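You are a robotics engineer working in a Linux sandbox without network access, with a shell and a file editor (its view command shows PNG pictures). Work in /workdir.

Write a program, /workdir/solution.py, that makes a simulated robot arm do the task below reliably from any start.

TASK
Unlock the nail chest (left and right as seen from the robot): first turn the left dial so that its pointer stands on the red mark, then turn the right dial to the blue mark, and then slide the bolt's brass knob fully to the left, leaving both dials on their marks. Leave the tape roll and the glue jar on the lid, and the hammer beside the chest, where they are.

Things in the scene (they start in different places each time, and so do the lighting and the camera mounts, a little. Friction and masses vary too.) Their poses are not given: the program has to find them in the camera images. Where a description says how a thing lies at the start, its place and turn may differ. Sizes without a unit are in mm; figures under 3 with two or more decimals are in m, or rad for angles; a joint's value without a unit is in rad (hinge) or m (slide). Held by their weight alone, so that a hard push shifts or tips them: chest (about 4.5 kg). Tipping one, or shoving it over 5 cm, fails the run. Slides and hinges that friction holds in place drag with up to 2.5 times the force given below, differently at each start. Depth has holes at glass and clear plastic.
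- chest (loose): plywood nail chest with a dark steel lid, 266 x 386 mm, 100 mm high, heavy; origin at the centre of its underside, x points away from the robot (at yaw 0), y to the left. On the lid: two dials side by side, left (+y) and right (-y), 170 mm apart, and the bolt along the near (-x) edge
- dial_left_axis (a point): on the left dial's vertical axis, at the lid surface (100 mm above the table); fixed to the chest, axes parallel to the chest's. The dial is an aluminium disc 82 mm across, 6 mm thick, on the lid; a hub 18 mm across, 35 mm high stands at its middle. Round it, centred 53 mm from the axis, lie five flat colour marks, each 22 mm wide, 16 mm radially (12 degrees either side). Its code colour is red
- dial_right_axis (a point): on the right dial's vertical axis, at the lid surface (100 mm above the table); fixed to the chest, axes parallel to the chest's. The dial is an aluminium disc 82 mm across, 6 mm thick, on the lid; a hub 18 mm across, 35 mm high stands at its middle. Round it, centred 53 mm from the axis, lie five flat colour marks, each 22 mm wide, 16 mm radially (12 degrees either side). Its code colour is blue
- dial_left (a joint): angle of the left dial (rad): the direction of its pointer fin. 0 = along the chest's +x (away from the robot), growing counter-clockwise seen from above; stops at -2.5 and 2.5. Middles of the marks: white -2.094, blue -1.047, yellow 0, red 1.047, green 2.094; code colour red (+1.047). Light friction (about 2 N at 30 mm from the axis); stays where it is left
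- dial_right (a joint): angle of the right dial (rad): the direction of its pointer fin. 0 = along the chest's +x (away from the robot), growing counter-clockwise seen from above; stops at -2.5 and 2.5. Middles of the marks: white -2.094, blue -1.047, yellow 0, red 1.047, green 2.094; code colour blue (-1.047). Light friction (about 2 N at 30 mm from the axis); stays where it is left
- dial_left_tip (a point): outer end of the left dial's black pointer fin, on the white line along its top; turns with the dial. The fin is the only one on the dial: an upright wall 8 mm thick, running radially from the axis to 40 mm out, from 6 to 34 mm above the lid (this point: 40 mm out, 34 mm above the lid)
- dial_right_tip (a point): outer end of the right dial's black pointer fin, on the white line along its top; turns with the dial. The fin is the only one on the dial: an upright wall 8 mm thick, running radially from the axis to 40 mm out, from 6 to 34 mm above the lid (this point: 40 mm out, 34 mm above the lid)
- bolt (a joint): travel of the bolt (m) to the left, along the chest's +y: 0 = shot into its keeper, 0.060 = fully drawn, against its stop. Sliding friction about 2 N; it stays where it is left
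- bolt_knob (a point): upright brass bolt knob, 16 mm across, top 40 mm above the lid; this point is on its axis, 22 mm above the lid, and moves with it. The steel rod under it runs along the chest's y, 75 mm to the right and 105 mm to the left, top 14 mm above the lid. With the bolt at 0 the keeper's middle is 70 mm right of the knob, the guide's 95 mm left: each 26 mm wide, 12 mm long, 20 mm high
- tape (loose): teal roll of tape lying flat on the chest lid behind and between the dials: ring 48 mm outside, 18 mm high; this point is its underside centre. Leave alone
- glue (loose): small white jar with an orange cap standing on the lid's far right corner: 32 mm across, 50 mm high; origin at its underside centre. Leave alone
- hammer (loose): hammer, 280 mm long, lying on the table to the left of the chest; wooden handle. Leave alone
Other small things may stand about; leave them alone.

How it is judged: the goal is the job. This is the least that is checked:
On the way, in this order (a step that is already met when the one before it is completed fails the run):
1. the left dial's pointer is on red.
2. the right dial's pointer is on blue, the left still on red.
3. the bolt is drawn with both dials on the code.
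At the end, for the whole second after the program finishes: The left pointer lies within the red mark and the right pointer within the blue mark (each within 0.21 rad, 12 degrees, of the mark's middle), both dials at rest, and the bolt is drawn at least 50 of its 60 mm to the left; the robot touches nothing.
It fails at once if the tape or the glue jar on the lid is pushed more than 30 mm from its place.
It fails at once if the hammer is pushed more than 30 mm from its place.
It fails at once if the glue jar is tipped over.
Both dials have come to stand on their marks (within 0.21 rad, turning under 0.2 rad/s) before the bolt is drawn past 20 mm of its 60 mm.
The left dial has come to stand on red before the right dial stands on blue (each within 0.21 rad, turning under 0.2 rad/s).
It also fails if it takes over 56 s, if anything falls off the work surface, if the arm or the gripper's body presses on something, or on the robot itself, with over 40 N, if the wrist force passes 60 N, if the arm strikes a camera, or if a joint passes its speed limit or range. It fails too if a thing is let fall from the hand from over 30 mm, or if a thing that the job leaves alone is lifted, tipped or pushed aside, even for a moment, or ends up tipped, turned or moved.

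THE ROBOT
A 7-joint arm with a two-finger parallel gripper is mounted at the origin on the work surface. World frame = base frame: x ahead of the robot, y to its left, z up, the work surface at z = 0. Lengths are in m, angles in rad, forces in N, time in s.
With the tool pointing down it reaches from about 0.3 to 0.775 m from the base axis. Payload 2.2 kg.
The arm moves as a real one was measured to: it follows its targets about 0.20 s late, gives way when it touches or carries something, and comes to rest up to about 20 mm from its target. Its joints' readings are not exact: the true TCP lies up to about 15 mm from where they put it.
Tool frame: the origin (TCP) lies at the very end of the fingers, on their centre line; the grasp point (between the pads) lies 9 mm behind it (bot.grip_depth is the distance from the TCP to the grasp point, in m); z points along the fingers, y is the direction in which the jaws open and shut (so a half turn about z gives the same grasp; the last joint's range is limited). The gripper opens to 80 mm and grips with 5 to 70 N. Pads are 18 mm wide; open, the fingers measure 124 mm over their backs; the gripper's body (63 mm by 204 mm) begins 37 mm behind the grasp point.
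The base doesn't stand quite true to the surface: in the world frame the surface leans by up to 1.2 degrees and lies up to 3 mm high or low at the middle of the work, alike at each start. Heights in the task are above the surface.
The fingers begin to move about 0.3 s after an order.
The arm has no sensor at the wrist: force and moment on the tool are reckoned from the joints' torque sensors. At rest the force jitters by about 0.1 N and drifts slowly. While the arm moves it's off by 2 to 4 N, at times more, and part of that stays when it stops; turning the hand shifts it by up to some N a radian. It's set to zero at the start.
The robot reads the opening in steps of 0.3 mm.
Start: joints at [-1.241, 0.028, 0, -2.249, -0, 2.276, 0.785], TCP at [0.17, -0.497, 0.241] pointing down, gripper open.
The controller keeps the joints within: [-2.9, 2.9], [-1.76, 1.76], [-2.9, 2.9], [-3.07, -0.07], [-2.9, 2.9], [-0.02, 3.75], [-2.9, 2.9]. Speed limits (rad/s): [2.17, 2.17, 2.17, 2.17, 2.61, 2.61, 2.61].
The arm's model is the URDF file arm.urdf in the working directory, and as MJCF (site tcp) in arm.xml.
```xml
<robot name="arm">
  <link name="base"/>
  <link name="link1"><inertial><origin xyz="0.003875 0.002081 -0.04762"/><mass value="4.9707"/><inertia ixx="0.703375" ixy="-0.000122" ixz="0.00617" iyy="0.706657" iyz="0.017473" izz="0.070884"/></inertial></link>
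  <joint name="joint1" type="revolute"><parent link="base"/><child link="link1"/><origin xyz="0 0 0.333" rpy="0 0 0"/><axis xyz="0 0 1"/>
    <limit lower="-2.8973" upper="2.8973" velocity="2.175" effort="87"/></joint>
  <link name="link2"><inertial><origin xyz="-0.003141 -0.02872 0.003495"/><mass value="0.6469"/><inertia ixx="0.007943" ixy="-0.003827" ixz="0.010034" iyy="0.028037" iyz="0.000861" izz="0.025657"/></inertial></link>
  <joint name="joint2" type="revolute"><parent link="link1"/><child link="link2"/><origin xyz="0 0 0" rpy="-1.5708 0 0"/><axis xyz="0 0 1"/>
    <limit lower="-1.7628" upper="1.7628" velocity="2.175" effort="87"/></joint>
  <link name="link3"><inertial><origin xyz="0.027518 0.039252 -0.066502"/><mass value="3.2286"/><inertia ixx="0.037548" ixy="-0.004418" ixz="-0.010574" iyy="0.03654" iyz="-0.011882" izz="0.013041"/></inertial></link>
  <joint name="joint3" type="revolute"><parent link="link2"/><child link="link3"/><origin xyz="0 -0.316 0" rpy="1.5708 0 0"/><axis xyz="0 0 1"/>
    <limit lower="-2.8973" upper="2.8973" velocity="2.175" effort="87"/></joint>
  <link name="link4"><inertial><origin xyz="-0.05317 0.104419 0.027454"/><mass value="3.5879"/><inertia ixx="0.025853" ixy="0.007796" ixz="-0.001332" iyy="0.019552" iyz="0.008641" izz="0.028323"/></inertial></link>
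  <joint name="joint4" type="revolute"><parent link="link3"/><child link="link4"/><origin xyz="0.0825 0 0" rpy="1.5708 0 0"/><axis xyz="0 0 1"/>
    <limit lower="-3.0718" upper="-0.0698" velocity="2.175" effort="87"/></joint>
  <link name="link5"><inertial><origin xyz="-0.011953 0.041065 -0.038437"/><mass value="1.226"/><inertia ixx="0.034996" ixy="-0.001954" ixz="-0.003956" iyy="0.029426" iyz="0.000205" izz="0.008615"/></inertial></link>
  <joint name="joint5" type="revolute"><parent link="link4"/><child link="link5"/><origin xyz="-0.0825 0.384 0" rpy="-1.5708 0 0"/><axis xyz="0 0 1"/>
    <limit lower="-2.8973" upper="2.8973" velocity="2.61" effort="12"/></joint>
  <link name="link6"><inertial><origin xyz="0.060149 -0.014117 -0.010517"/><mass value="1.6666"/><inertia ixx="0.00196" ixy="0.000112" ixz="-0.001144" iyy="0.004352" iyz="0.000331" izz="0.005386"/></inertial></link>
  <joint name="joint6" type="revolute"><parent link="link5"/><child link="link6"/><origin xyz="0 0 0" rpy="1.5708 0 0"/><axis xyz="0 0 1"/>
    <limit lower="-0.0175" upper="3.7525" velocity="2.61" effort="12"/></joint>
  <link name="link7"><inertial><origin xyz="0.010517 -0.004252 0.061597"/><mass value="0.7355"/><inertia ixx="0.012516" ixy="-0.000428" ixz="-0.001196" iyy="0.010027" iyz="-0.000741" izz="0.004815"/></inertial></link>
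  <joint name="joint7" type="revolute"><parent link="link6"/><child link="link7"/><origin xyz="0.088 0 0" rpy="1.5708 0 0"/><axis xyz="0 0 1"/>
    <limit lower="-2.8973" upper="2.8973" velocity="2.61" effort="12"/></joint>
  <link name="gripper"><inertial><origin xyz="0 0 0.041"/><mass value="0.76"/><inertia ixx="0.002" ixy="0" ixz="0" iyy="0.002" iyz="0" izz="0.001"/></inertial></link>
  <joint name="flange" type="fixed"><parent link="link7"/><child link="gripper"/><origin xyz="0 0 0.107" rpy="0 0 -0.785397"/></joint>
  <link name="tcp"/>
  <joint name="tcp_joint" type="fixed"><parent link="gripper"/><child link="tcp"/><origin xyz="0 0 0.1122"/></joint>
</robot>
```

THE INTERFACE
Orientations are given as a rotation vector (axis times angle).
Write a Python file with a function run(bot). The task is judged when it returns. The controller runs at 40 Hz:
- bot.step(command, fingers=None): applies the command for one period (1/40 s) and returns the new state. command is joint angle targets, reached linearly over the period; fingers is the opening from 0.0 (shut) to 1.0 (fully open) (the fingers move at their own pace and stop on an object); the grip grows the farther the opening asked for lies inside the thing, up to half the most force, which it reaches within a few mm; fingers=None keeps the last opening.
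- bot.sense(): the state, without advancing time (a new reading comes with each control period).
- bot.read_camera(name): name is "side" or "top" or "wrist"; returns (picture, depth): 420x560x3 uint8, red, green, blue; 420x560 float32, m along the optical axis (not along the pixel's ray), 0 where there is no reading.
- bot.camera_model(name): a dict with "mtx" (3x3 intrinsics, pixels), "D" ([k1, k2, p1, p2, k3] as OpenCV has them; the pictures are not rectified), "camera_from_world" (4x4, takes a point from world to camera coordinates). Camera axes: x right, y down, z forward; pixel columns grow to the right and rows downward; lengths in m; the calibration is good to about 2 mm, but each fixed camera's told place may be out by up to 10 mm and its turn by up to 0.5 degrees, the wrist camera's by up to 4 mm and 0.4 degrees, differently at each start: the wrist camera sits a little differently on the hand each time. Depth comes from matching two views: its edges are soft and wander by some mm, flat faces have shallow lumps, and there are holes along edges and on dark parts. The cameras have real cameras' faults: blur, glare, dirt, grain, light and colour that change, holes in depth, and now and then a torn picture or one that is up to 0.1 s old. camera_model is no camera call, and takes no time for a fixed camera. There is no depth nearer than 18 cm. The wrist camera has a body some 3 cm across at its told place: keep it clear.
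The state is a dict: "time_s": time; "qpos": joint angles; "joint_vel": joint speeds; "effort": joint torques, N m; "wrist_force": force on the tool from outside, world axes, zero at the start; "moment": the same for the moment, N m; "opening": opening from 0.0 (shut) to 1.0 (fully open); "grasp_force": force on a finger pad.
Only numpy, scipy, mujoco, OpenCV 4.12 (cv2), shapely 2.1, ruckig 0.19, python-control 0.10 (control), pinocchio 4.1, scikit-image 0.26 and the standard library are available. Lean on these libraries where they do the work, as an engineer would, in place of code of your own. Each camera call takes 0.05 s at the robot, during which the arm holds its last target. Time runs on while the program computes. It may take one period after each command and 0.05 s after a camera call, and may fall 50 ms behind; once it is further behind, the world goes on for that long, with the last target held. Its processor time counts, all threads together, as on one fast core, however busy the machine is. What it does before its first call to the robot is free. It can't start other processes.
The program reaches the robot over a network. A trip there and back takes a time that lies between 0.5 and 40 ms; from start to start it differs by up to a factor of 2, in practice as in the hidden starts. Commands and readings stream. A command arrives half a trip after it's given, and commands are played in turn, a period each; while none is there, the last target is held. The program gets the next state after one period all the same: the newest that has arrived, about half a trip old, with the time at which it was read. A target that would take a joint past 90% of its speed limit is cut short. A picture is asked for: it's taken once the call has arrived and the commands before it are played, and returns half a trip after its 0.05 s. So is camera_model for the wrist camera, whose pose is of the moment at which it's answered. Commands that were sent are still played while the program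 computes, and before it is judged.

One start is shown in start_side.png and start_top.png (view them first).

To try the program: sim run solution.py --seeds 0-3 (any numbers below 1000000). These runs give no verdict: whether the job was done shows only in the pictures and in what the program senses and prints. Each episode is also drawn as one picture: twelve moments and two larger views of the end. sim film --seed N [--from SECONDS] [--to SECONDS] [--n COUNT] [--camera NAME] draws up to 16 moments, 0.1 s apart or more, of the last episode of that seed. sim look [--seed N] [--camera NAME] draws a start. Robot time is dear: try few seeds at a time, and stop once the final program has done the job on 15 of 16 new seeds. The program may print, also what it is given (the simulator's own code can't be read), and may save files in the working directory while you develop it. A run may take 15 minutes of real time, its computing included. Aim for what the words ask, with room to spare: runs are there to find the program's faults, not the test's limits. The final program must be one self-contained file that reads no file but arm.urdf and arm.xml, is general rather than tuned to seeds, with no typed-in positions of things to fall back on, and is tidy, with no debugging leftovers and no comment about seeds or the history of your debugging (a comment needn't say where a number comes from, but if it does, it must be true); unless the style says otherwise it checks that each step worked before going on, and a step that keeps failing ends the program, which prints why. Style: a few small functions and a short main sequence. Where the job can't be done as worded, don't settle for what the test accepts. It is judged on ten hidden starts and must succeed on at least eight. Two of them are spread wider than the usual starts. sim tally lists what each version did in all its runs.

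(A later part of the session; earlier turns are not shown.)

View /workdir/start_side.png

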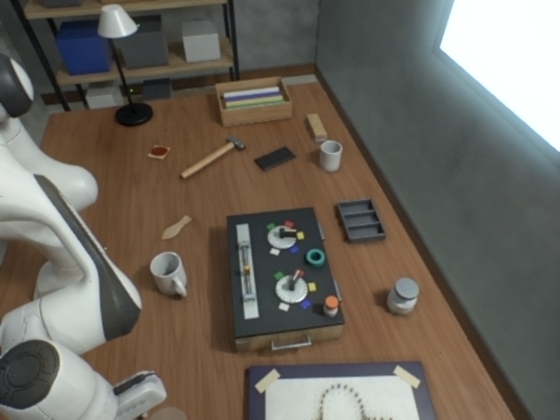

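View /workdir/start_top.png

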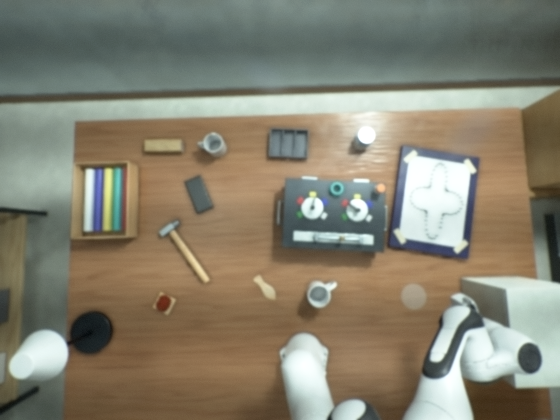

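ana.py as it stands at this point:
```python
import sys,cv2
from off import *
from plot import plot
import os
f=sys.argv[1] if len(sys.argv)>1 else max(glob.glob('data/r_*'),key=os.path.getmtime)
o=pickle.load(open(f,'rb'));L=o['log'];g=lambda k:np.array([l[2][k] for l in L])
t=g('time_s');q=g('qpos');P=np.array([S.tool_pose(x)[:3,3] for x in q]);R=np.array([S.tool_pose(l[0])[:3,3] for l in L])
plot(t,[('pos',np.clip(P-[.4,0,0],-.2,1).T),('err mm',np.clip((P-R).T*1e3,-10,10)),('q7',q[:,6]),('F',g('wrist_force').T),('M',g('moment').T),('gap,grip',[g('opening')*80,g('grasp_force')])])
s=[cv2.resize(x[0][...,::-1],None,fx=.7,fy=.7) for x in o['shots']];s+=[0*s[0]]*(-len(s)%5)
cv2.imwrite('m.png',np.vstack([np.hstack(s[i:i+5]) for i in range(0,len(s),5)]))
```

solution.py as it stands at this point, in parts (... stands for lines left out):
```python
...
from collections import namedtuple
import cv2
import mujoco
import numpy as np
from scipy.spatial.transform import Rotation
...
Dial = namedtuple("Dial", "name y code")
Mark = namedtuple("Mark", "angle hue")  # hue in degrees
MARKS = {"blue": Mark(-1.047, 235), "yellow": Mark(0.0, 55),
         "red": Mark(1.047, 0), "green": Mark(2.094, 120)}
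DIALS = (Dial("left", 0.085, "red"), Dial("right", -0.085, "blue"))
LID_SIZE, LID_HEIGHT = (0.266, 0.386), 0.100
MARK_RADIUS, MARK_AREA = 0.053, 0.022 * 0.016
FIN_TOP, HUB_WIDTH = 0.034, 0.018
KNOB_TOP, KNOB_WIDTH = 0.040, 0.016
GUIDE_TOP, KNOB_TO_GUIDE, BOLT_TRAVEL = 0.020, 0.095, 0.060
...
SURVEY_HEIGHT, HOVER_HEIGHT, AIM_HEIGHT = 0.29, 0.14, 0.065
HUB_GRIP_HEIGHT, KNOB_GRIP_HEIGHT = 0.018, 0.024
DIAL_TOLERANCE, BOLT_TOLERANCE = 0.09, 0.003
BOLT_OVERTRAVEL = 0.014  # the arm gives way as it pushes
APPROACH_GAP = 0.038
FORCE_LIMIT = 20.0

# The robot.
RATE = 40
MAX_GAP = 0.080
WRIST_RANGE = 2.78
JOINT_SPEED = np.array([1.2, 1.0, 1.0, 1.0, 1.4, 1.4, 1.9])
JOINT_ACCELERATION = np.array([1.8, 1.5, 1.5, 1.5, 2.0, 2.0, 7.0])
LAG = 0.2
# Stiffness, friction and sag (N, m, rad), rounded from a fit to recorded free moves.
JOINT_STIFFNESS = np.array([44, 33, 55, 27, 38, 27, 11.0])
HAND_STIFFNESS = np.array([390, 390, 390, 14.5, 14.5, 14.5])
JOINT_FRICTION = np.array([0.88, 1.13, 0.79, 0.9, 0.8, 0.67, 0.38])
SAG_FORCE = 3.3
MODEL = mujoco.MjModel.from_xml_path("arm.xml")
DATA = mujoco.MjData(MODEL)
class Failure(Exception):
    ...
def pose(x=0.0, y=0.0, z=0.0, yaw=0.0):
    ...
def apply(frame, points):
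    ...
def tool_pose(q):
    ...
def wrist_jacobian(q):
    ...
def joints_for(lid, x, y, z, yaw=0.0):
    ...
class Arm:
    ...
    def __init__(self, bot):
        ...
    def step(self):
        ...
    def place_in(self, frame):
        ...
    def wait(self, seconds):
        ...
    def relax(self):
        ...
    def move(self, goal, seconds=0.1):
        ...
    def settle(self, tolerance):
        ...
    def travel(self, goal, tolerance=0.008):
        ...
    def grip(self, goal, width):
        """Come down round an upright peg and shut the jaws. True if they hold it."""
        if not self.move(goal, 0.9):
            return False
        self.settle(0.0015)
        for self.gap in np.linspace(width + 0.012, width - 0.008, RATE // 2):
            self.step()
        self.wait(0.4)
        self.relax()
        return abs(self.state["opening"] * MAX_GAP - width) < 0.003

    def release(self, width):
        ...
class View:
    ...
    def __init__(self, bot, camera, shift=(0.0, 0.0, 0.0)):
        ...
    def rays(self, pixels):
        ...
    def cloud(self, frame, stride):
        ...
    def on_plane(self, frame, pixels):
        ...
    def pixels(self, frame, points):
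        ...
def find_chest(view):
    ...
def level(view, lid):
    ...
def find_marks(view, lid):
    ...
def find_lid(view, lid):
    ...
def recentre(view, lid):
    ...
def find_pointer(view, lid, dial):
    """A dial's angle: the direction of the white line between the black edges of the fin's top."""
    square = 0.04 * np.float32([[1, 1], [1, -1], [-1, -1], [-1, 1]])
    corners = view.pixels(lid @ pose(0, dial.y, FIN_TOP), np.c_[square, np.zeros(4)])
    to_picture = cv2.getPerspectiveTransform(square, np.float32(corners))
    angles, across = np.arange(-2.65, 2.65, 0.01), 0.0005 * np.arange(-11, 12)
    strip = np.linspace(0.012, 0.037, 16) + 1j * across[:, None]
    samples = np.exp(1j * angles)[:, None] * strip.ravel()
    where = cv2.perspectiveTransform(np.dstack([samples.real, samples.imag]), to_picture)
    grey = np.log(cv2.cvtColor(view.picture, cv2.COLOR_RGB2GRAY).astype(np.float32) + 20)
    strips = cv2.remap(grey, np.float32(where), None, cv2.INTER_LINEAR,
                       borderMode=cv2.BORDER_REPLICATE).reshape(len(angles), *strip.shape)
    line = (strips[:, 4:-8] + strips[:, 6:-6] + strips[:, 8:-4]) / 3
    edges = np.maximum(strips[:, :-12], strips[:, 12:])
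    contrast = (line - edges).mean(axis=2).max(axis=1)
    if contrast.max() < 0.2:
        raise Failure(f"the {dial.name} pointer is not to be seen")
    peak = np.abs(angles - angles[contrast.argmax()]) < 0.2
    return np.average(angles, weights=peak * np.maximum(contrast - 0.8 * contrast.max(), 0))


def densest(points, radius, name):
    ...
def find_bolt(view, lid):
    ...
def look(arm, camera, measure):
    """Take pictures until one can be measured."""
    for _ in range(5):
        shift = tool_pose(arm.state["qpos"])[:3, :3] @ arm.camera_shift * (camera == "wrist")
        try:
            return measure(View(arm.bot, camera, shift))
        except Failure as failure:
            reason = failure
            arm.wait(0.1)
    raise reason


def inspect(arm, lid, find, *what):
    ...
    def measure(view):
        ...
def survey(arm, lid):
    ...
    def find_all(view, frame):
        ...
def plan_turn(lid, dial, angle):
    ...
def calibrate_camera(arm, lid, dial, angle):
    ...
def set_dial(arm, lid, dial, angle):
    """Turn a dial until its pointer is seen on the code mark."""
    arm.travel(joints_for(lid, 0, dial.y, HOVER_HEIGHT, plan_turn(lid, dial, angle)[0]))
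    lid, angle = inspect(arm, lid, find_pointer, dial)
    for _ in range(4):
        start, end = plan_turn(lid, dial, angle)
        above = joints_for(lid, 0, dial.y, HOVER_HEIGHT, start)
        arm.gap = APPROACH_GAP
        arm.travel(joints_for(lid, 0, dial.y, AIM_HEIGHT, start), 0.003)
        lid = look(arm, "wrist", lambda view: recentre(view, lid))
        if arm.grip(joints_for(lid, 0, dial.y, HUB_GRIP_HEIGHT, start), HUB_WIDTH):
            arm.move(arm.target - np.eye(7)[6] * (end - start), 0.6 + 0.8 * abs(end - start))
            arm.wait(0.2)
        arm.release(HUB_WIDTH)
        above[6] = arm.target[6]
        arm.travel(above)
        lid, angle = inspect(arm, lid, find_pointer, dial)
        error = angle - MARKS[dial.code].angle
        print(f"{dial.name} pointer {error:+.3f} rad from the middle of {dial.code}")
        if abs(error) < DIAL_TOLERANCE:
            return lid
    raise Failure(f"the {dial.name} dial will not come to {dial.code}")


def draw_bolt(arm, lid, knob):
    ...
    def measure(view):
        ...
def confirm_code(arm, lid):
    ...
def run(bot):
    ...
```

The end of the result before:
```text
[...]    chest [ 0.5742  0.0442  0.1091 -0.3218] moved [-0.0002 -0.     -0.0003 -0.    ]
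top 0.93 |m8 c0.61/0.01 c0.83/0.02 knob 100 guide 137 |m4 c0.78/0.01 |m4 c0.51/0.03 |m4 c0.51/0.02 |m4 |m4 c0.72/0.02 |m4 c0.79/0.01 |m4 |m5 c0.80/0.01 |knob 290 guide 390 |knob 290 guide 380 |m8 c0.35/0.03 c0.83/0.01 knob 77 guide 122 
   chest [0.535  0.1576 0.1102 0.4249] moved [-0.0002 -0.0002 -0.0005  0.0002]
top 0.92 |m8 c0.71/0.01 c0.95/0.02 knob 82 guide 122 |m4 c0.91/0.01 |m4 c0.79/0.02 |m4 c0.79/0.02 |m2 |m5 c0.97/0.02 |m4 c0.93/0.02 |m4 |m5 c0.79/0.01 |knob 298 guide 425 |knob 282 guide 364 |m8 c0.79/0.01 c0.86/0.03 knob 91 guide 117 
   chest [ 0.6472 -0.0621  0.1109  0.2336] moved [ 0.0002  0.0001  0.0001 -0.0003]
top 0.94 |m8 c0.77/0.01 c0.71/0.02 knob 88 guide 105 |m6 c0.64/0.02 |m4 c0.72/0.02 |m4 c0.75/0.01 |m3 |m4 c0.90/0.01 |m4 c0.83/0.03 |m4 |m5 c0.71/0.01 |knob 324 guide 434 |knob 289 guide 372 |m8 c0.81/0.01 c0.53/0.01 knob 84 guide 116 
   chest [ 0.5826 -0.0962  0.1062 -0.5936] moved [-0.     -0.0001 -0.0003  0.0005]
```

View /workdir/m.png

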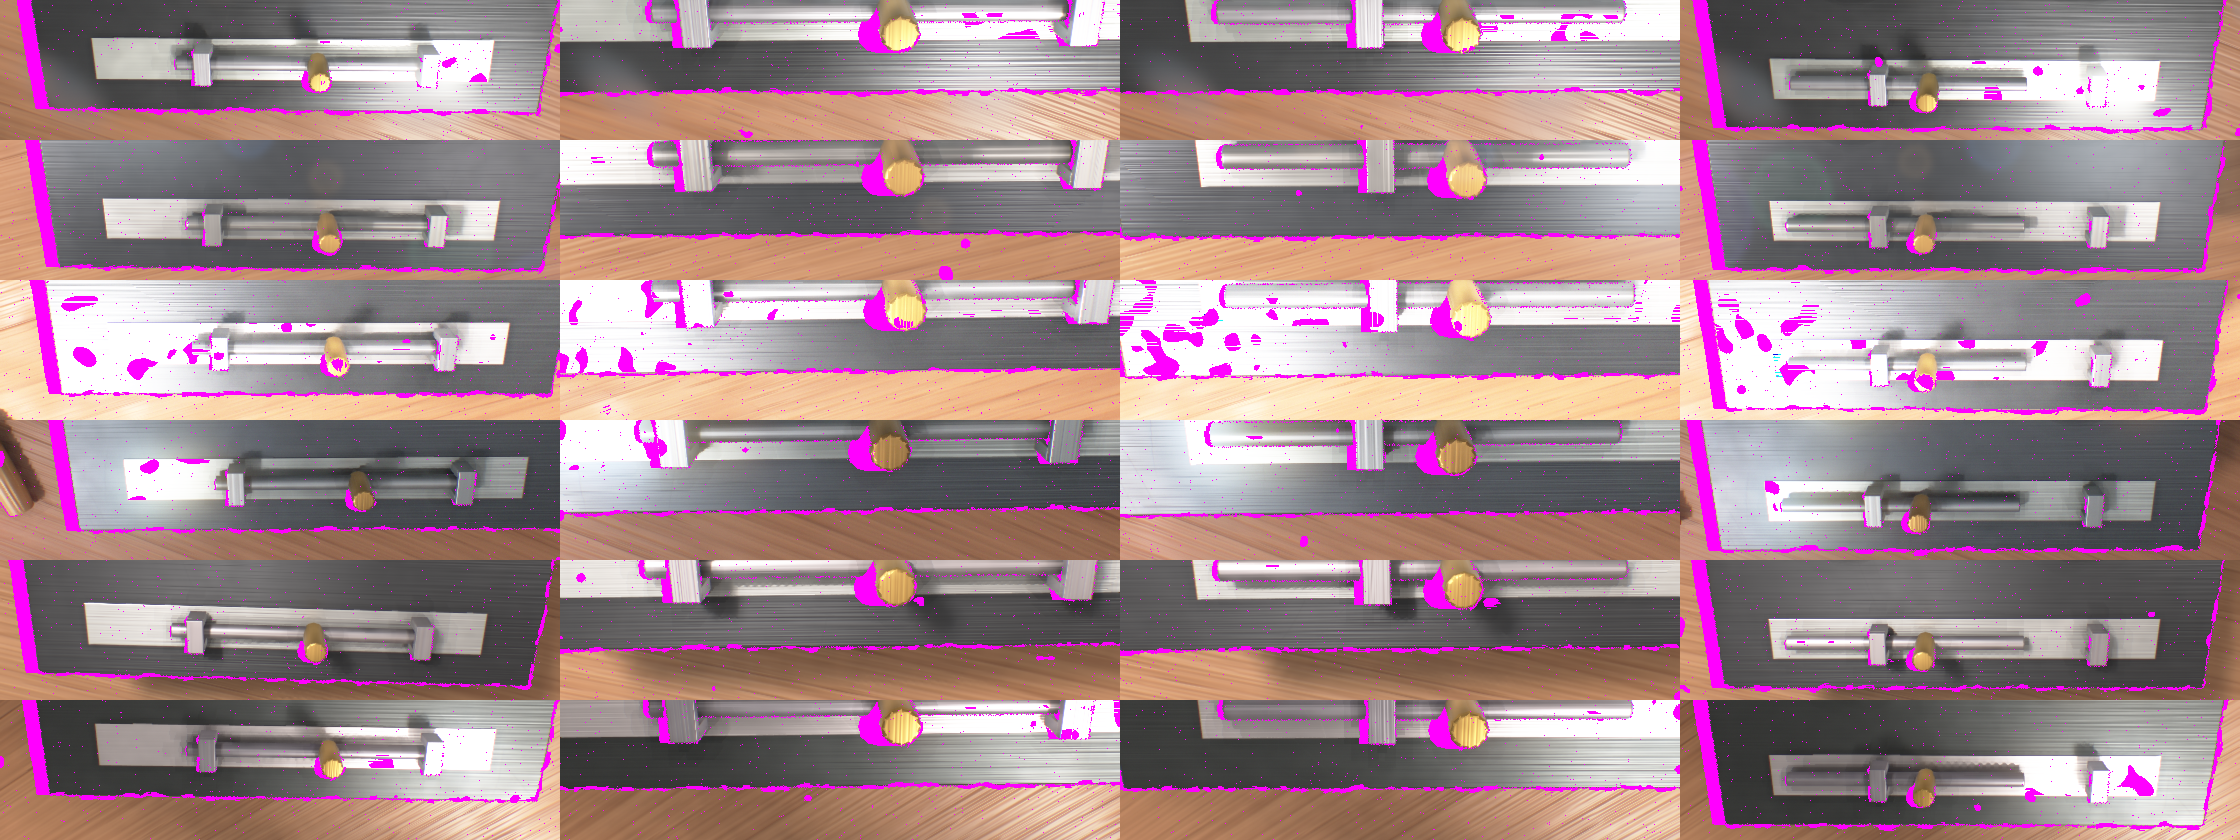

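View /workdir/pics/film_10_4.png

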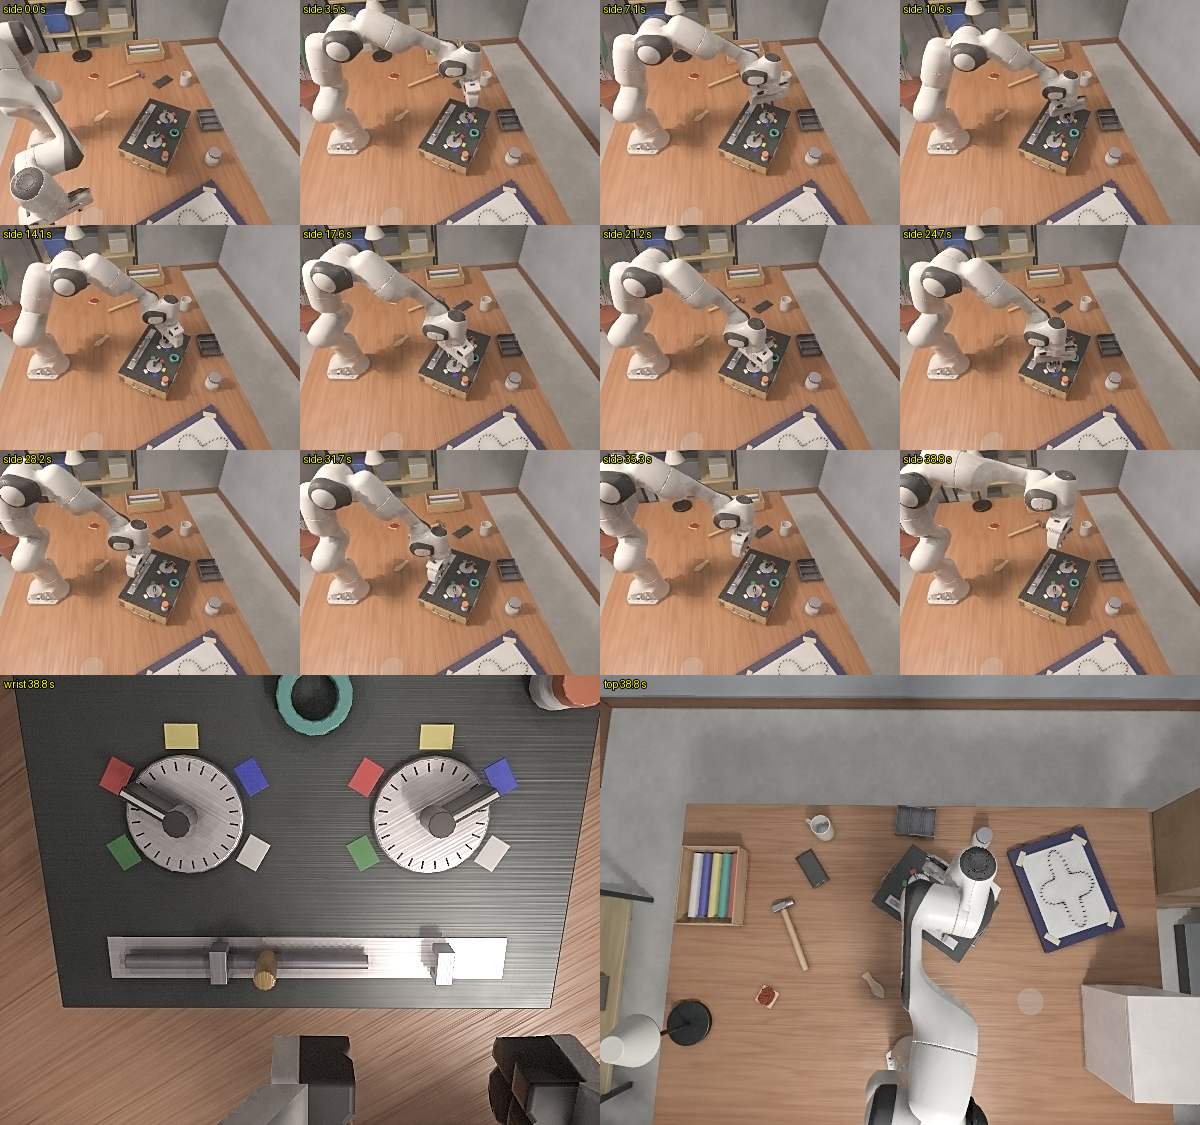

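```bash
cd /workdir; python3 - <<'E'
s=open('solution.py').read()
def rep(a,b):
    global s
    assert a in s,a
    s=s.replace(a,b)
rep("contrast.max() < 0.2","contrast.max() < 0.1")
rep('"""Take pictures until one can be measured."""\n    for _ in range(5):','"""Take pictures until one can be measured, stepping aside from glare and dirt."""\n    for swing in (0.0, 0.03, -0.06, 0.03, 0.0):')
rep("            arm.wait(0.1)\n    raise reason","            arm.travel(arm.target + swing * BASE_JOINT)\n    raise reason")
rep("np.eye(7)[6] * (end - start)","(end - start) * WRIST_JOINT")
rep("WRIST_RANGE = 2.78\n","BASE_JOINT, WRIST_JOINT = np.eye(7)[[0, 6]]\nWRIST_RANGE = 2.78\n")
rep("""        for self.gap in np.linspace(width + 0.012, width - 0.008, RATE // 2):
""","""        for gap in np.linspace(width + 0.012, width - 0.008, RATE // 2):
            self.gap = gap
""")
rep("# Stiffness, friction and sag (N, m, rad), rounded from a fit to recorded free moves.","# Approximate stiffness, friction and sag of the arm (N, m, rad).")
open('solution.py','w').write(s)
E
python3 - <<'E'
import solution as S,numpy as np
for x in (.42,.5,.6,.68,.72):
  bad=0;n=0;mx=0
  for y in (-.2,0,.2):
    for a in (-.9,0,.9):
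      lid=S.pose(x,y,.11,a);n+=1
      try:
        Q=np.array([S.joints_for(lid,*p) for p in [(0,-.02,.29),(0,.085,.14),(0,-.085,.14),(-.106,-.03,.024),(-.106,.04,.14)]])
        assert (Q>S.MODEL.jnt_range[:,0]+.05).all() and (Q<S.MODEL.jnt_range[:,1]-.05).all()
        for d in S.DIALS:
          for ang in np.linspace(-2.5,2.5,11):
            k=0
            while abs(ang-S.MARKS[d.code].angle)>.01:s,e=S.plan_turn(lid,d,ang);ang+=e-s;k+=1
            mx=max(mx,k)
      except S.Failure:bad+=1
  print(x,bad,n,'max grips',mx)
E
(cat solution.py rec_tail.py; echo "WRIST_RANGE=2.4") > rec_flip.py; sim run rec_flip.py --seeds 2; python3 ana.py
```

View /workdir/m.png

```text
0.42 0 9 max grips 2
0.5 0 9 max grips 2
0.6 0 9 max grips 2
0.68 0 9 max grips 2
0.72 5 9 max grips 2
seed 2: ran (38.68 s, 0.23 s of it while the program computed)
  peaks (forces smoothed over 0.04 s; joint_speed as a share of its limit): {'wrist_N': 6.22, 'joint_speed': 0.71}
  printed:
    left pointer -0.014 rad from the middle of red
    right pointer +0.009 rad from the middle of blue
    bolt -0.5 mm from its stop
    The chest is unlocked.
    data/r_517644.pkl shift [ 0.0038 -0.0006  0.    ] shots 13
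seed 2 drawn, picture: /workdir/pics/film_11_2.png
1 run
```

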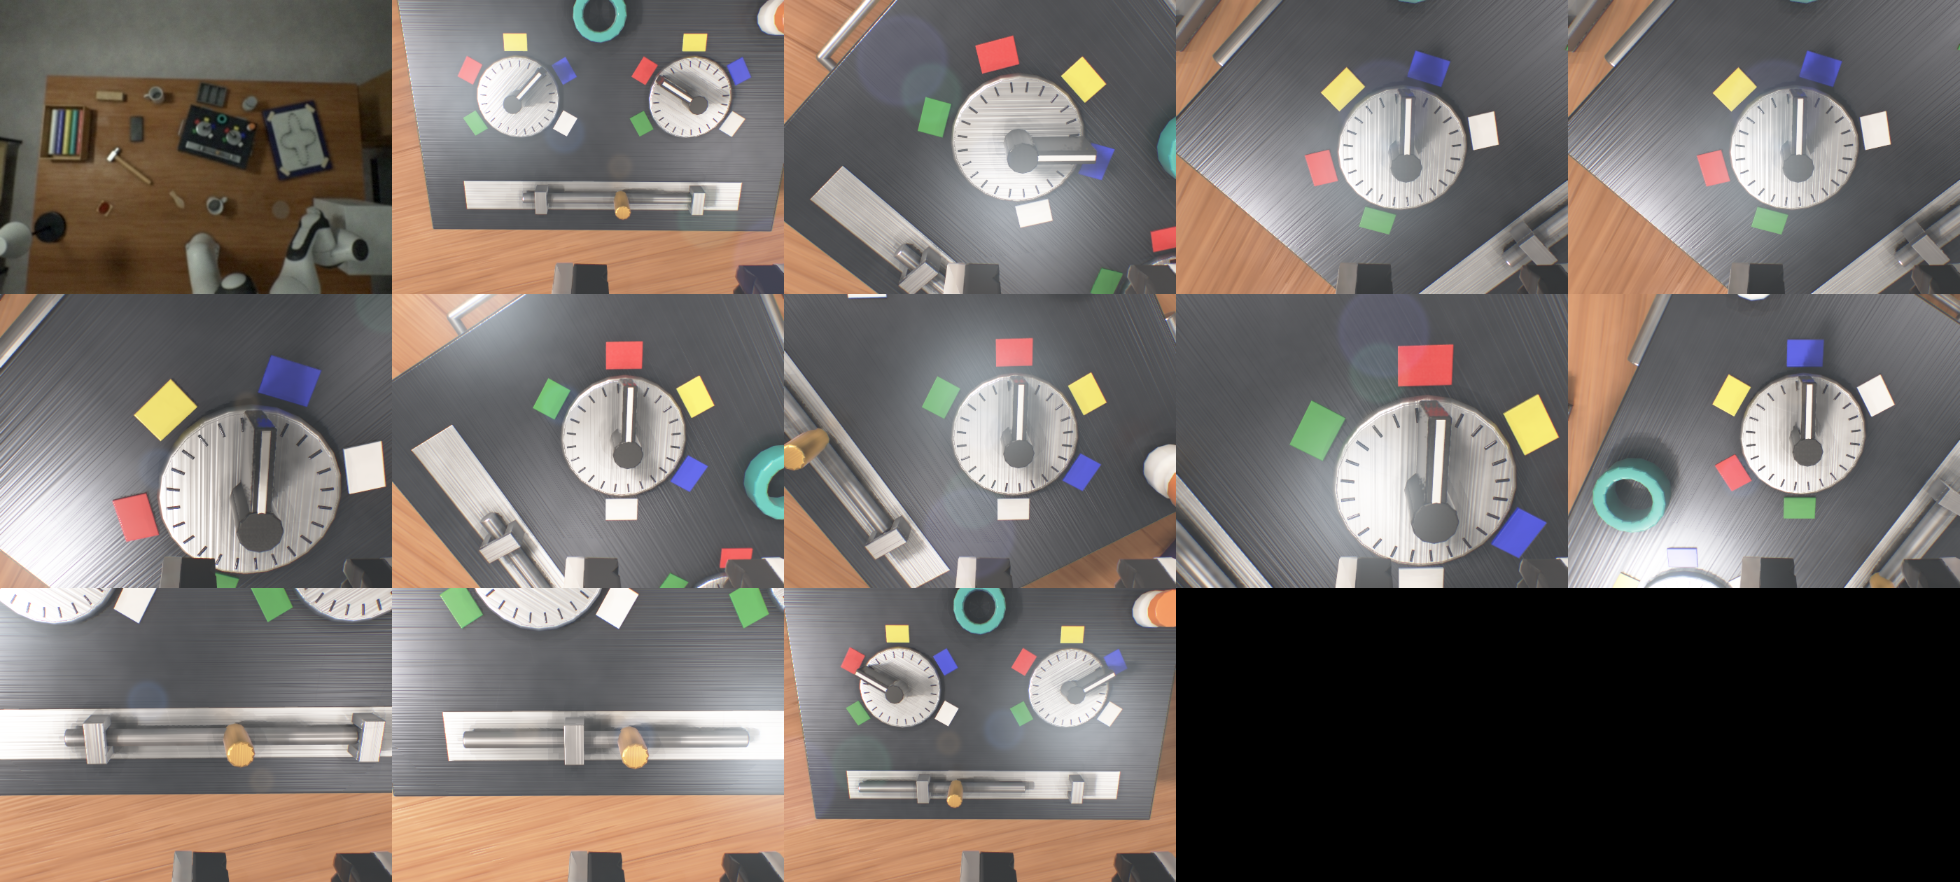

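```bash
cd /workdir; sim run rec_flip.py --seeds 1; python3 ana.py
```

View /workdir/m.png

```text
seed 1: ran (48.88 s, 0.17 s of it while the program computed)
  peaks (forces smoothed over 0.04 s; joint_speed as a share of its limit): {'wrist_N': 6.24, 'joint_speed': 0.73}
  printed:
    left pointer -0.989 rad from the middle of red
    left pointer -0.024 rad from the middle of red
    right pointer +0.017 rad from the middle of blue
    bolt -0.1 mm from its stop
    The chest is unlocked.
    data/r_794781.pkl shift [0.0026 0.0033 0.    ] shots 15
seed 1 drawn, picture: /workdir/pics/film_12_1.png
1 run
```

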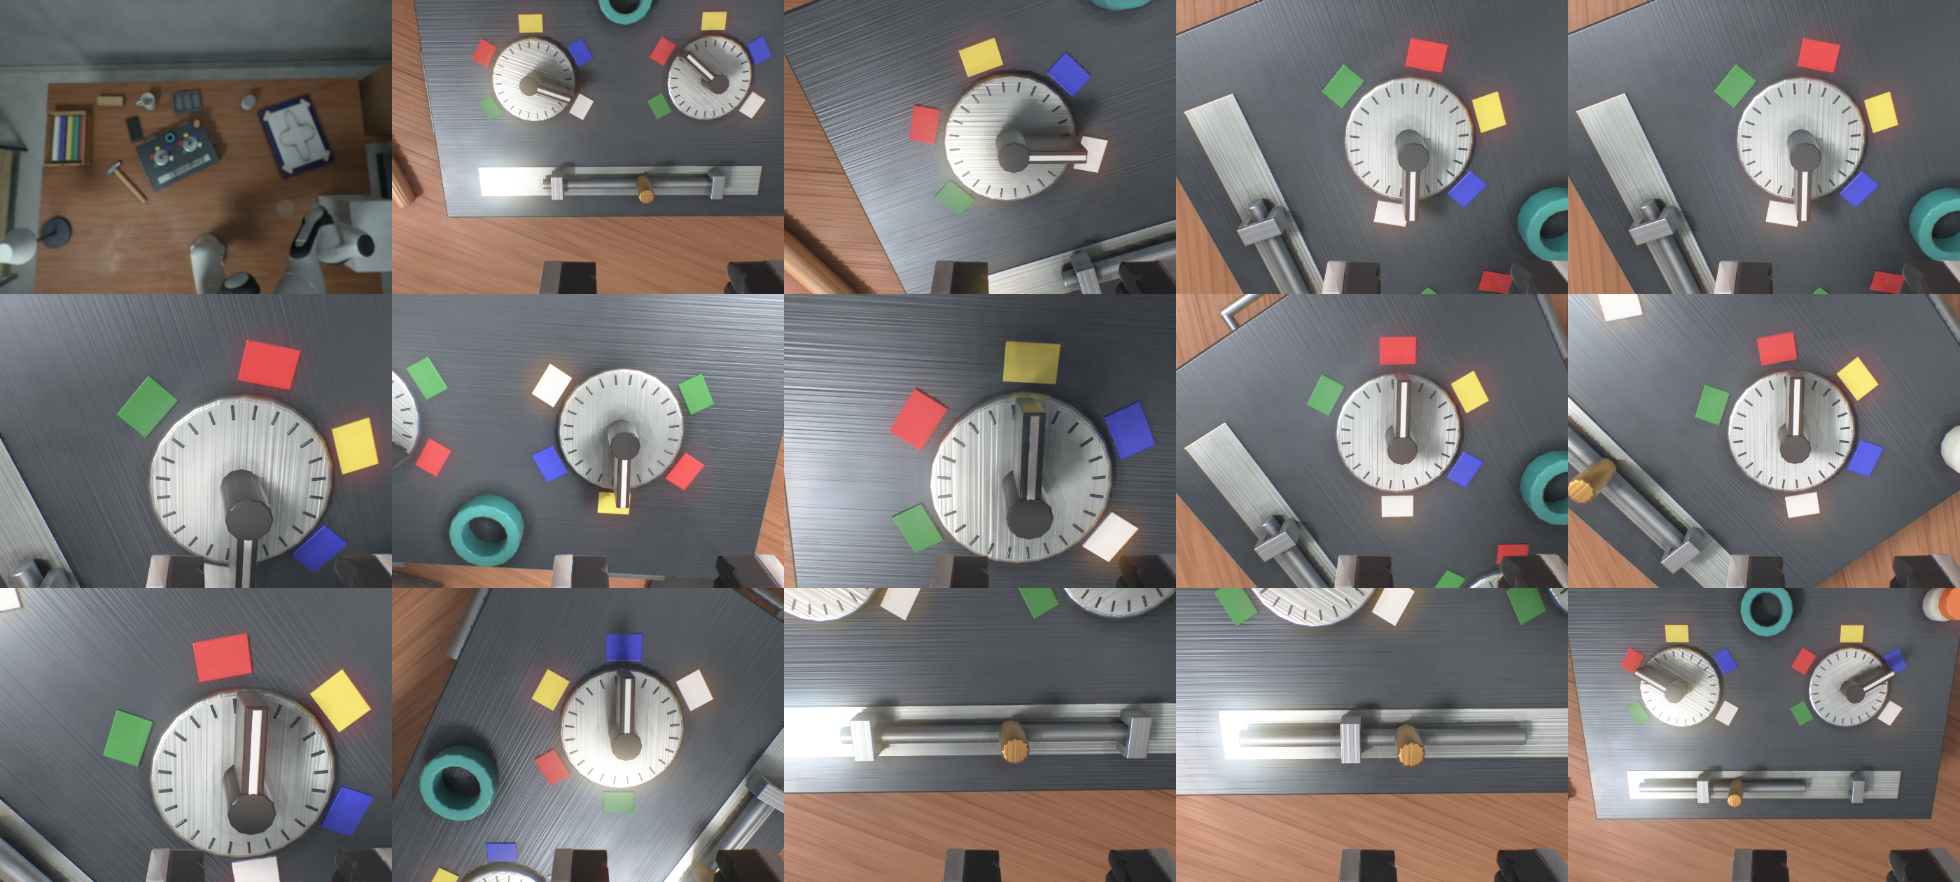

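```bash
cd /workdir; sim run solution.py --seeds 100-107 | grep -v drawn
```

```text
seed 100: ran (40.95 s, 0.13 s of it while the program computed)
  peaks (forces smoothed over 0.04 s; joint_speed as a share of its limit): {'wrist_N': 7.03, 'joint_speed': 0.72}
  printed:
    left pointer -0.016 rad from the middle of red
    right pointer +0.006 rad from the middle of blue
    bolt -0.4 mm from its stop
    The chest is unlocked.
seed 101: ran (39.48 s, 0.13 s of it while the program computed)
  peaks (forces smoothed over 0.04 s; joint_speed as a share of its limit): {'wrist_N': 5.91, 'joint_speed': 0.71}
  printed:
    left pointer -0.026 rad from the middle of red
    right pointer +0.011 rad from the middle of blue
    bolt -0.6 mm from its stop
    The chest is unlocked.
seed 102: ran (38.06 s, 0.11 s of it while the program computed)
  peaks (forces smoothed over 0.04 s; joint_speed as a share of its limit): {'wrist_N': 6.41, 'joint_speed': 0.71}
  printed:
    left pointer -0.015 rad from the middle of red
    right pointer +0.009 rad from the middle of blue
    bolt -0.9 mm from its stop
    The chest is unlocked.
seed 103: ran (39.51 s, 0.14 s of it while the program computed)
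  peaks (forces smoothed over 0.04 s; joint_speed as a share of its limit): {'wrist_N': 10.74, 'joint_speed': 0.71}
  printed:
    left pointer -0.018 rad from the middle of red
    right pointer +0.026 rad from the middle of blue
    bolt -0.2 mm from its stop
    The chest is unlocked.
seed 104: ran (38.9 s, 0.17 s of it while the program computed)
  peaks (forces smoothed over 0.04 s; joint_speed as a share of its limit): {'wrist_N': 6.73, 'joint_speed': 0.71}
  printed:
    left pointer -0.029 rad from the middle of red
    right pointer +0.014 rad from the middle of blue
    bolt -0.4 mm from its stop
    The chest is unlocked.
seed 105: ran (38.84 s, 0.12 s of it while the program computed)
  peaks (forces smoothed over 0.04 s; joint_speed as a share of its limit): {'wrist_N': 6.49, 'joint_speed': 0.71}
  printed:
    left pointer -0.000 rad from the middle of red
    right pointer +0.023 rad from the middle of blue
    bolt -0.4 mm from its stop
    The chest is unlocked.
seed 106: ran (37.98 s, 0.12 s of it while the program computed)
  peaks (forces smoothed over 0.04 s; joint_speed as a share of its limit): {'wrist_N': 5.86, 'joint_speed': 0.71}
  printed:
    left pointer -0.014 rad from the middle of red
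    right pointer +0.005 rad from the middle of blue
    bolt -1.0 mm from its stop
    The chest is unlocked.
seed 107: ran (37.82 s, 0.13 s of it while the program computed)
  peaks (forces smoothed over 0.04 s; joint_speed as a share of its limit): {'wrist_N': 6.29, 'joint_speed': 0.71}
  printed:
    left pointer -0.017 rad from the middle of red
    right pointer +0.007 rad from the middle of blue
    bolt -0.9 mm from its stop
    The chest is unlocked.
8 run
```

```bash
cd /workdir; sim run solution.py --seeds 108-115 | grep -v drawn; sim tally; python3 -c "
import cv2,glob,numpy as np
F=[cv2.imread(glob.glob(f'pics/film_*_{s}.png')[0]) for s in range(100,116)]
g=lambda r,n:np.vstack([np.hstack(r[i:i+n]) for i in range(0,16,n)])
cv2.imwrite('m.png',g([cv2.resize(f[675:,:600],None,fx=.75,fy=.75) for f in F],4))
cv2.imwrite('p.png',g([np.hstack([f[:225,50:300],f[450:675,950:1200]]) for f in F],4))"
```

View /workdir/m.png

View /workdir/p.png

```text
seed 108: ran (39.03 s, 0.12 s of it while the program computed)
  peaks (forces smoothed over 0.04 s; joint_speed as a share of its limit): {'wrist_N': 6.48, 'joint_speed': 0.71}
  printed:
    left pointer -0.013 rad from the middle of red
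    right pointer +0.006 rad from the middle of blue
    bolt -0.4 mm from its stop
    The chest is unlocked.
seed 109: ran (49.28 s, 0.09 s of it while the program computed)
  peaks (forces smoothed over 0.04 s; joint_speed as a share of its limit): {'wrist_N': 7.18, 'joint_speed': 0.73}
  printed:
    left pointer -0.187 rad from the middle of red
    left pointer -0.016 rad from the middle of red
    right pointer +0.019 rad from the middle of blue
    bolt -0.6 mm from its stop
    The chest is unlocked.
seed 110: ran (38.99 s, 0.12 s of it while the program computed)
  peaks (forces smoothed over 0.04 s; joint_speed as a share of its limit): {'wrist_N': 6.88, 'joint_speed': 0.71}
  printed:
    left pointer -0.011 rad from the middle of red
    right pointer +0.010 rad from the middle of blue
    bolt -0.6 mm from its stop
    The chest is unlocked.
seed 111: ran (38.93 s, 0.11 s of it while the program computed)
  peaks (forces smoothed over 0.04 s; joint_speed as a share of its limit): {'wrist_N': 6.97, 'joint_speed': 0.71}
  printed:
    left pointer -0.011 rad from the middle of red
    right pointer +0.012 rad from the middle of blue
    bolt -0.4 mm from its stop
    The chest is unlocked.
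seed 112: ran (48.58 s, 0.12 s of it while the program computed)
  peaks (forces smoothed over 0.04 s; joint_speed as a share of its limit): {'wrist_N': 7.38, 'joint_speed': 0.72}
  printed:
    left pointer -0.335 rad from the middle of red
    left pointer -0.009 rad from the middle of red
    right pointer +0.003 rad from the middle of blue
    bolt -0.6 mm from its stop
    The chest is unlocked.
seed 113: ran (39.38 s, 0.14 s of it while the program computed)
  peaks (forces smoothed over 0.04 s; joint_speed as a share of its limit): {'wrist_N': 7.24, 'joint_speed': 0.72}
  printed:
    left pointer -0.012 rad from the middle of red
    right pointer +0.023 rad from the middle of blue
    bolt -0.2 mm from its stop
    The chest is unlocked.
seed 114: ran (39.87 s, 0.13 s of it while the program computed)
  peaks (forces smoothed over 0.04 s; joint_speed as a share of its limit): {'wrist_N': 6.7, 'joint_speed': 0.71}
  printed:
    left pointer -0.008 rad from the middle of red
    right pointer +0.011 rad from the middle of blue
    bolt -0.1 mm from its stop
    The chest is unlocked.
seed 115: ran (38.68 s, 0.13 s of it while the program computed)
  peaks (forces smoothed over 0.04 s; joint_speed as a share of its limit): {'wrist_N': 6.58, 'joint_speed': 0.71}
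  printed:
    left pointer -0.007 rad from the middle of red
    right pointer +0.013 rad from the middle of blue
    bolt -0.5 mm from its stop
    The chest is unlocked.
8 run
version 1, probe0.py: 1 runs, on seeds 1; peak wrist force 0 N, highest fall 0 mm, largest shift of a thing to be left alone 0 mm
version 2, probe1.py: 2 runs, on seeds 8,11; peak wrist force 1 N, highest fall 0 mm, largest shift of a thing to be left alone 0 mm
version 3, rec.py: 1 runs, on seeds 8; peak wrist force 16 N, highest fall 0 mm, largest shift of a thing to be left alone 2 mm
version 4, rec.py: 1 runs, on seeds 8; peak wrist force 6 N, highest fall 0 mm, largest shift of a thing to be left alone 0 mm
version 5, rec.py: 5 runs, on seeds 0-4; peak wrist force 7 N, highest fall 0 mm, largest shift of a thing to be left alone 0 mm
version 6, rec_flip.py: 2 runs, on seeds 1-2; peak wrist force 6 N, highest fall 0 mm, largest shift of a thing to be left alone 0 mm
version 7, solution.py as it stands: 16 runs, on seeds 100-115; peak wrist force 11 N, highest fall 0 mm, largest shift of a thing to be left alone 0 mm
```

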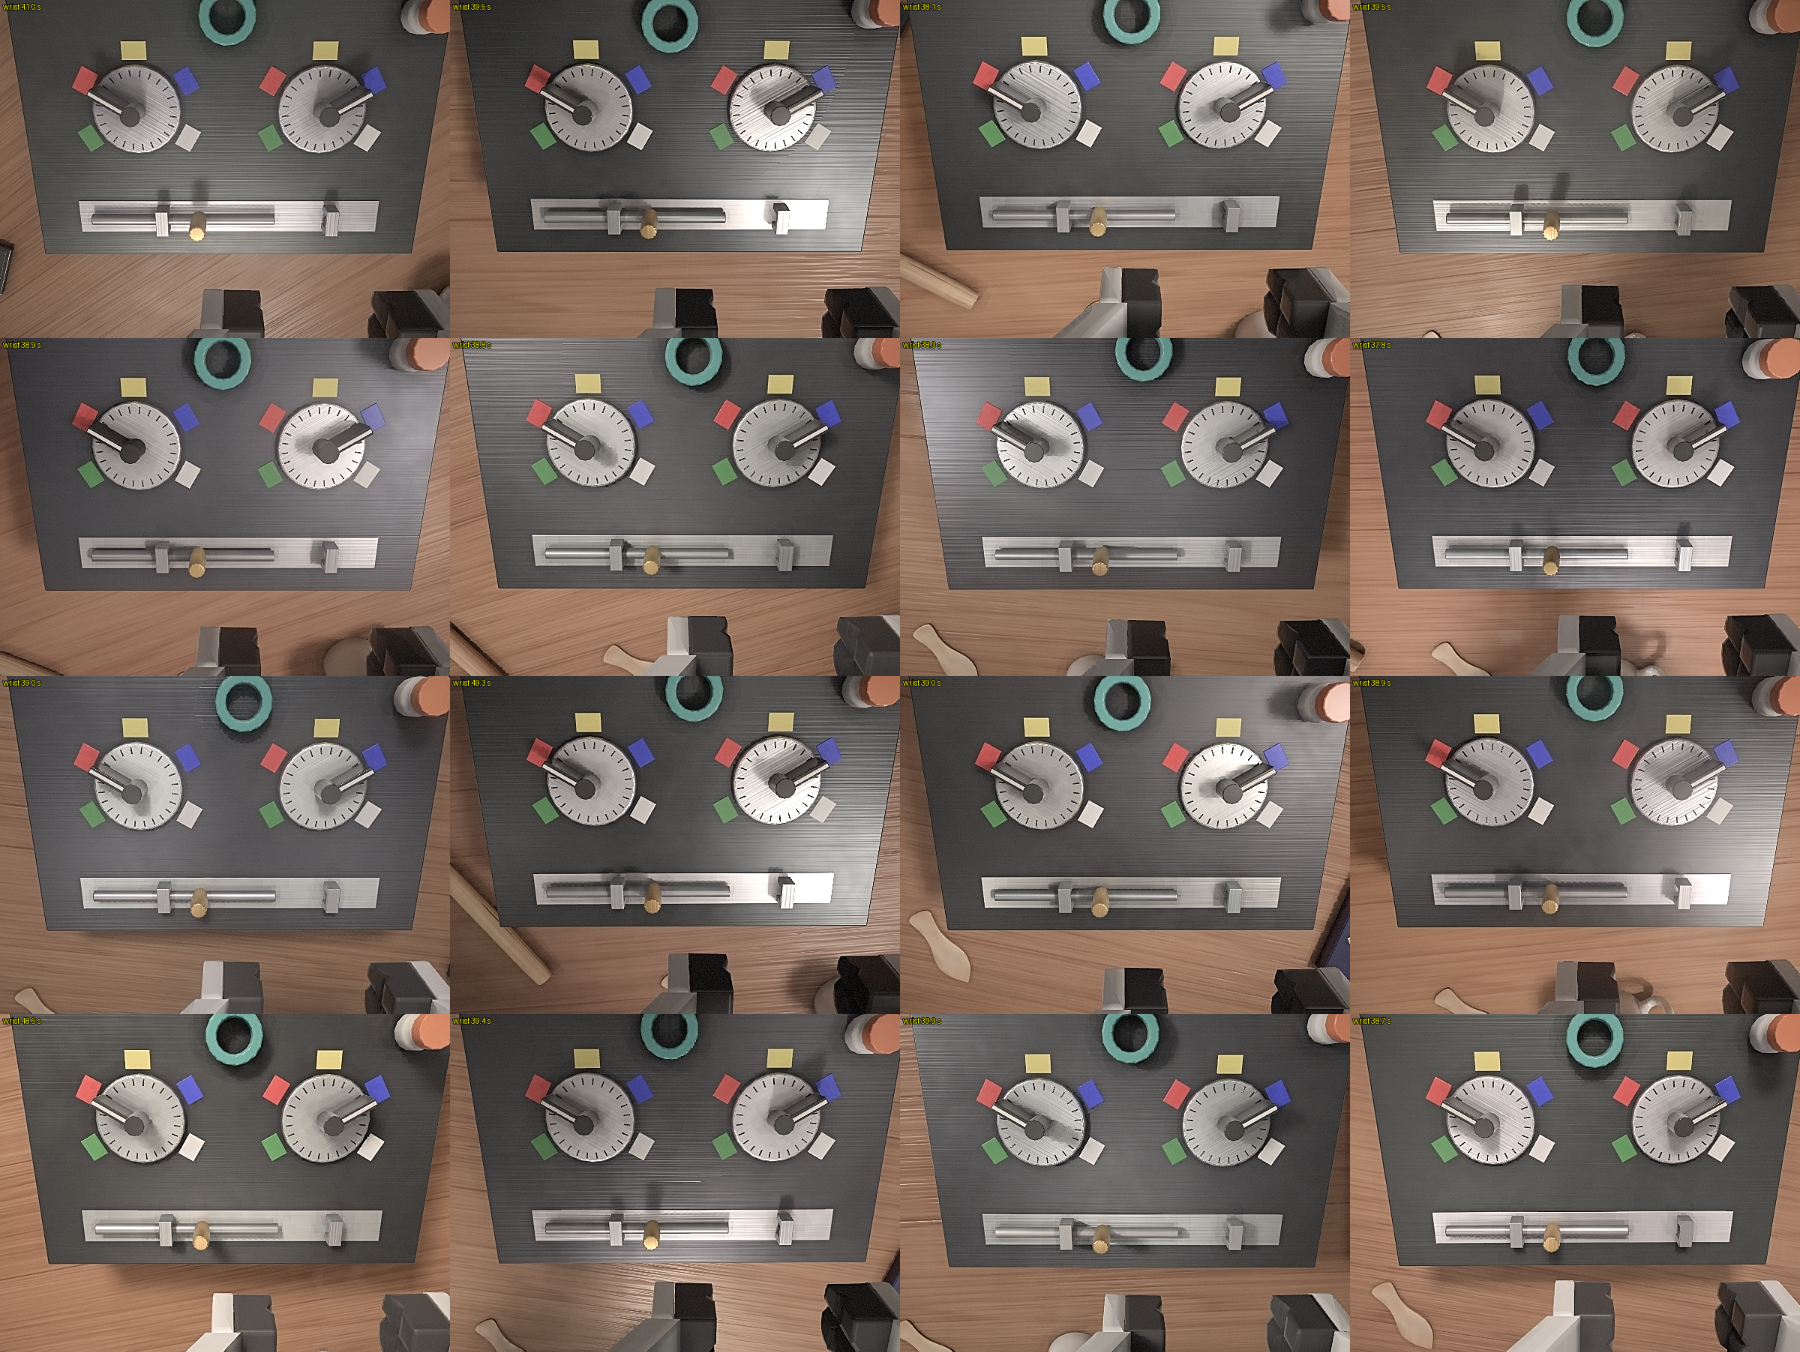

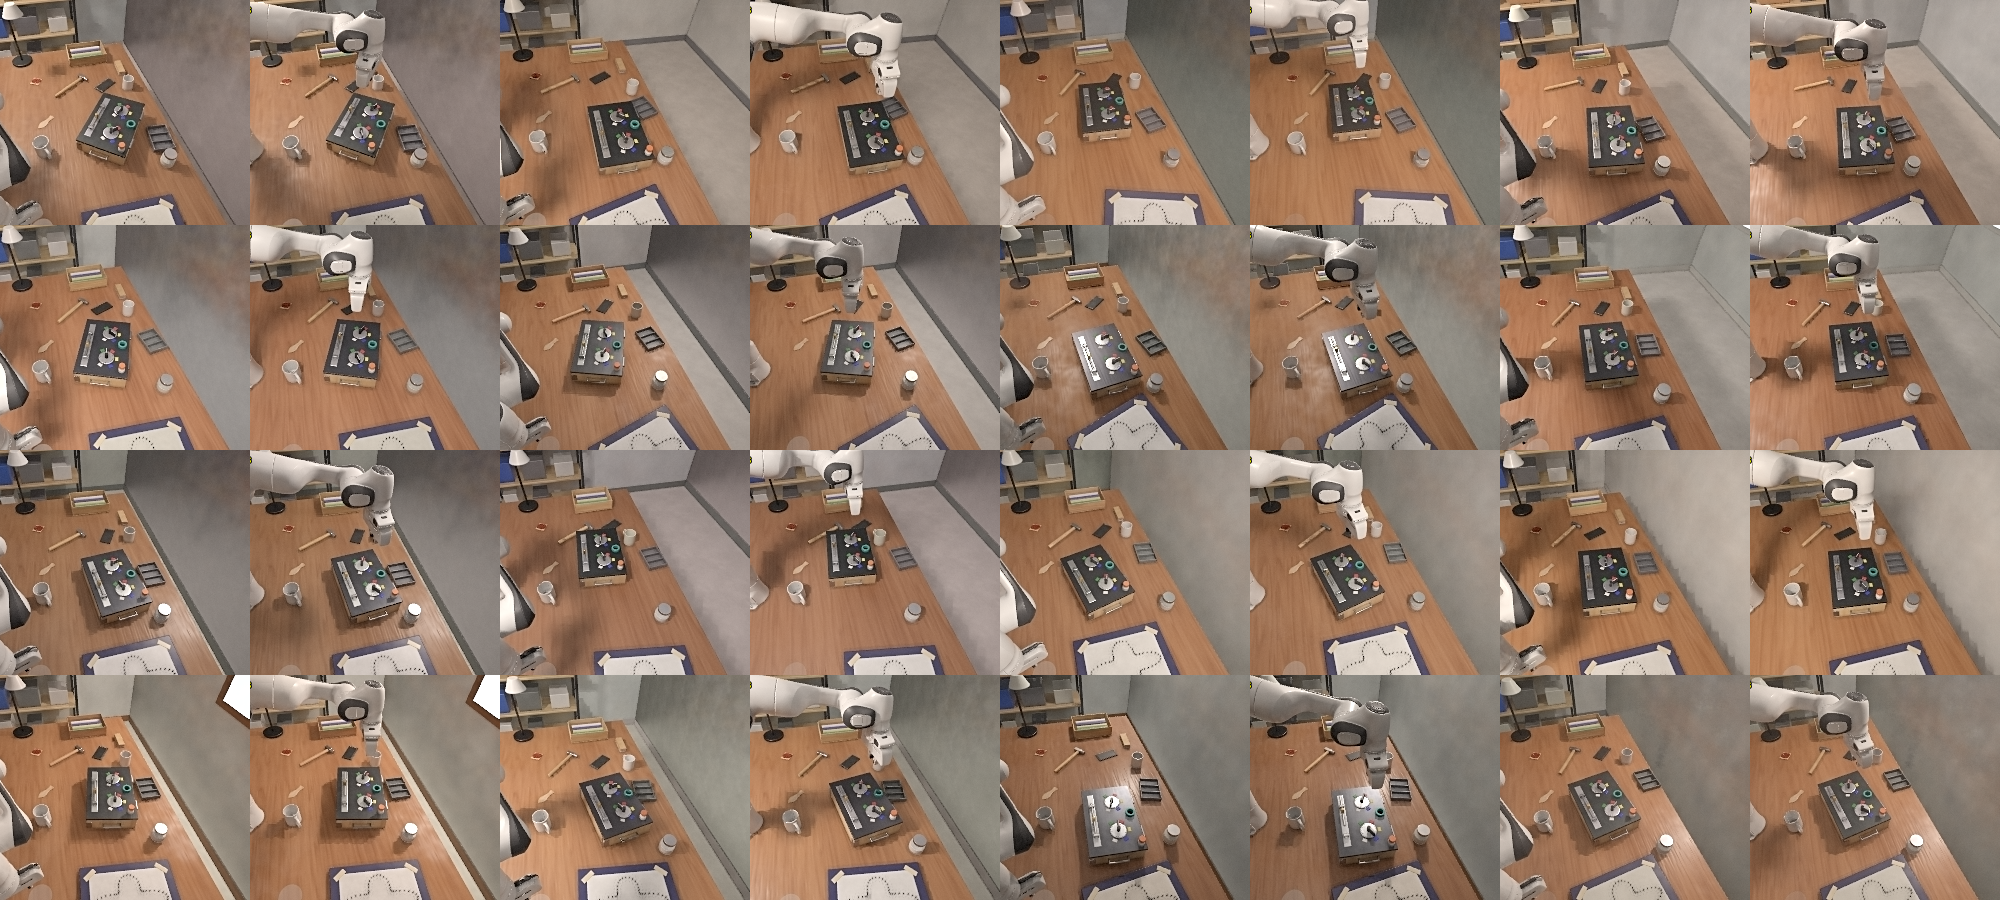

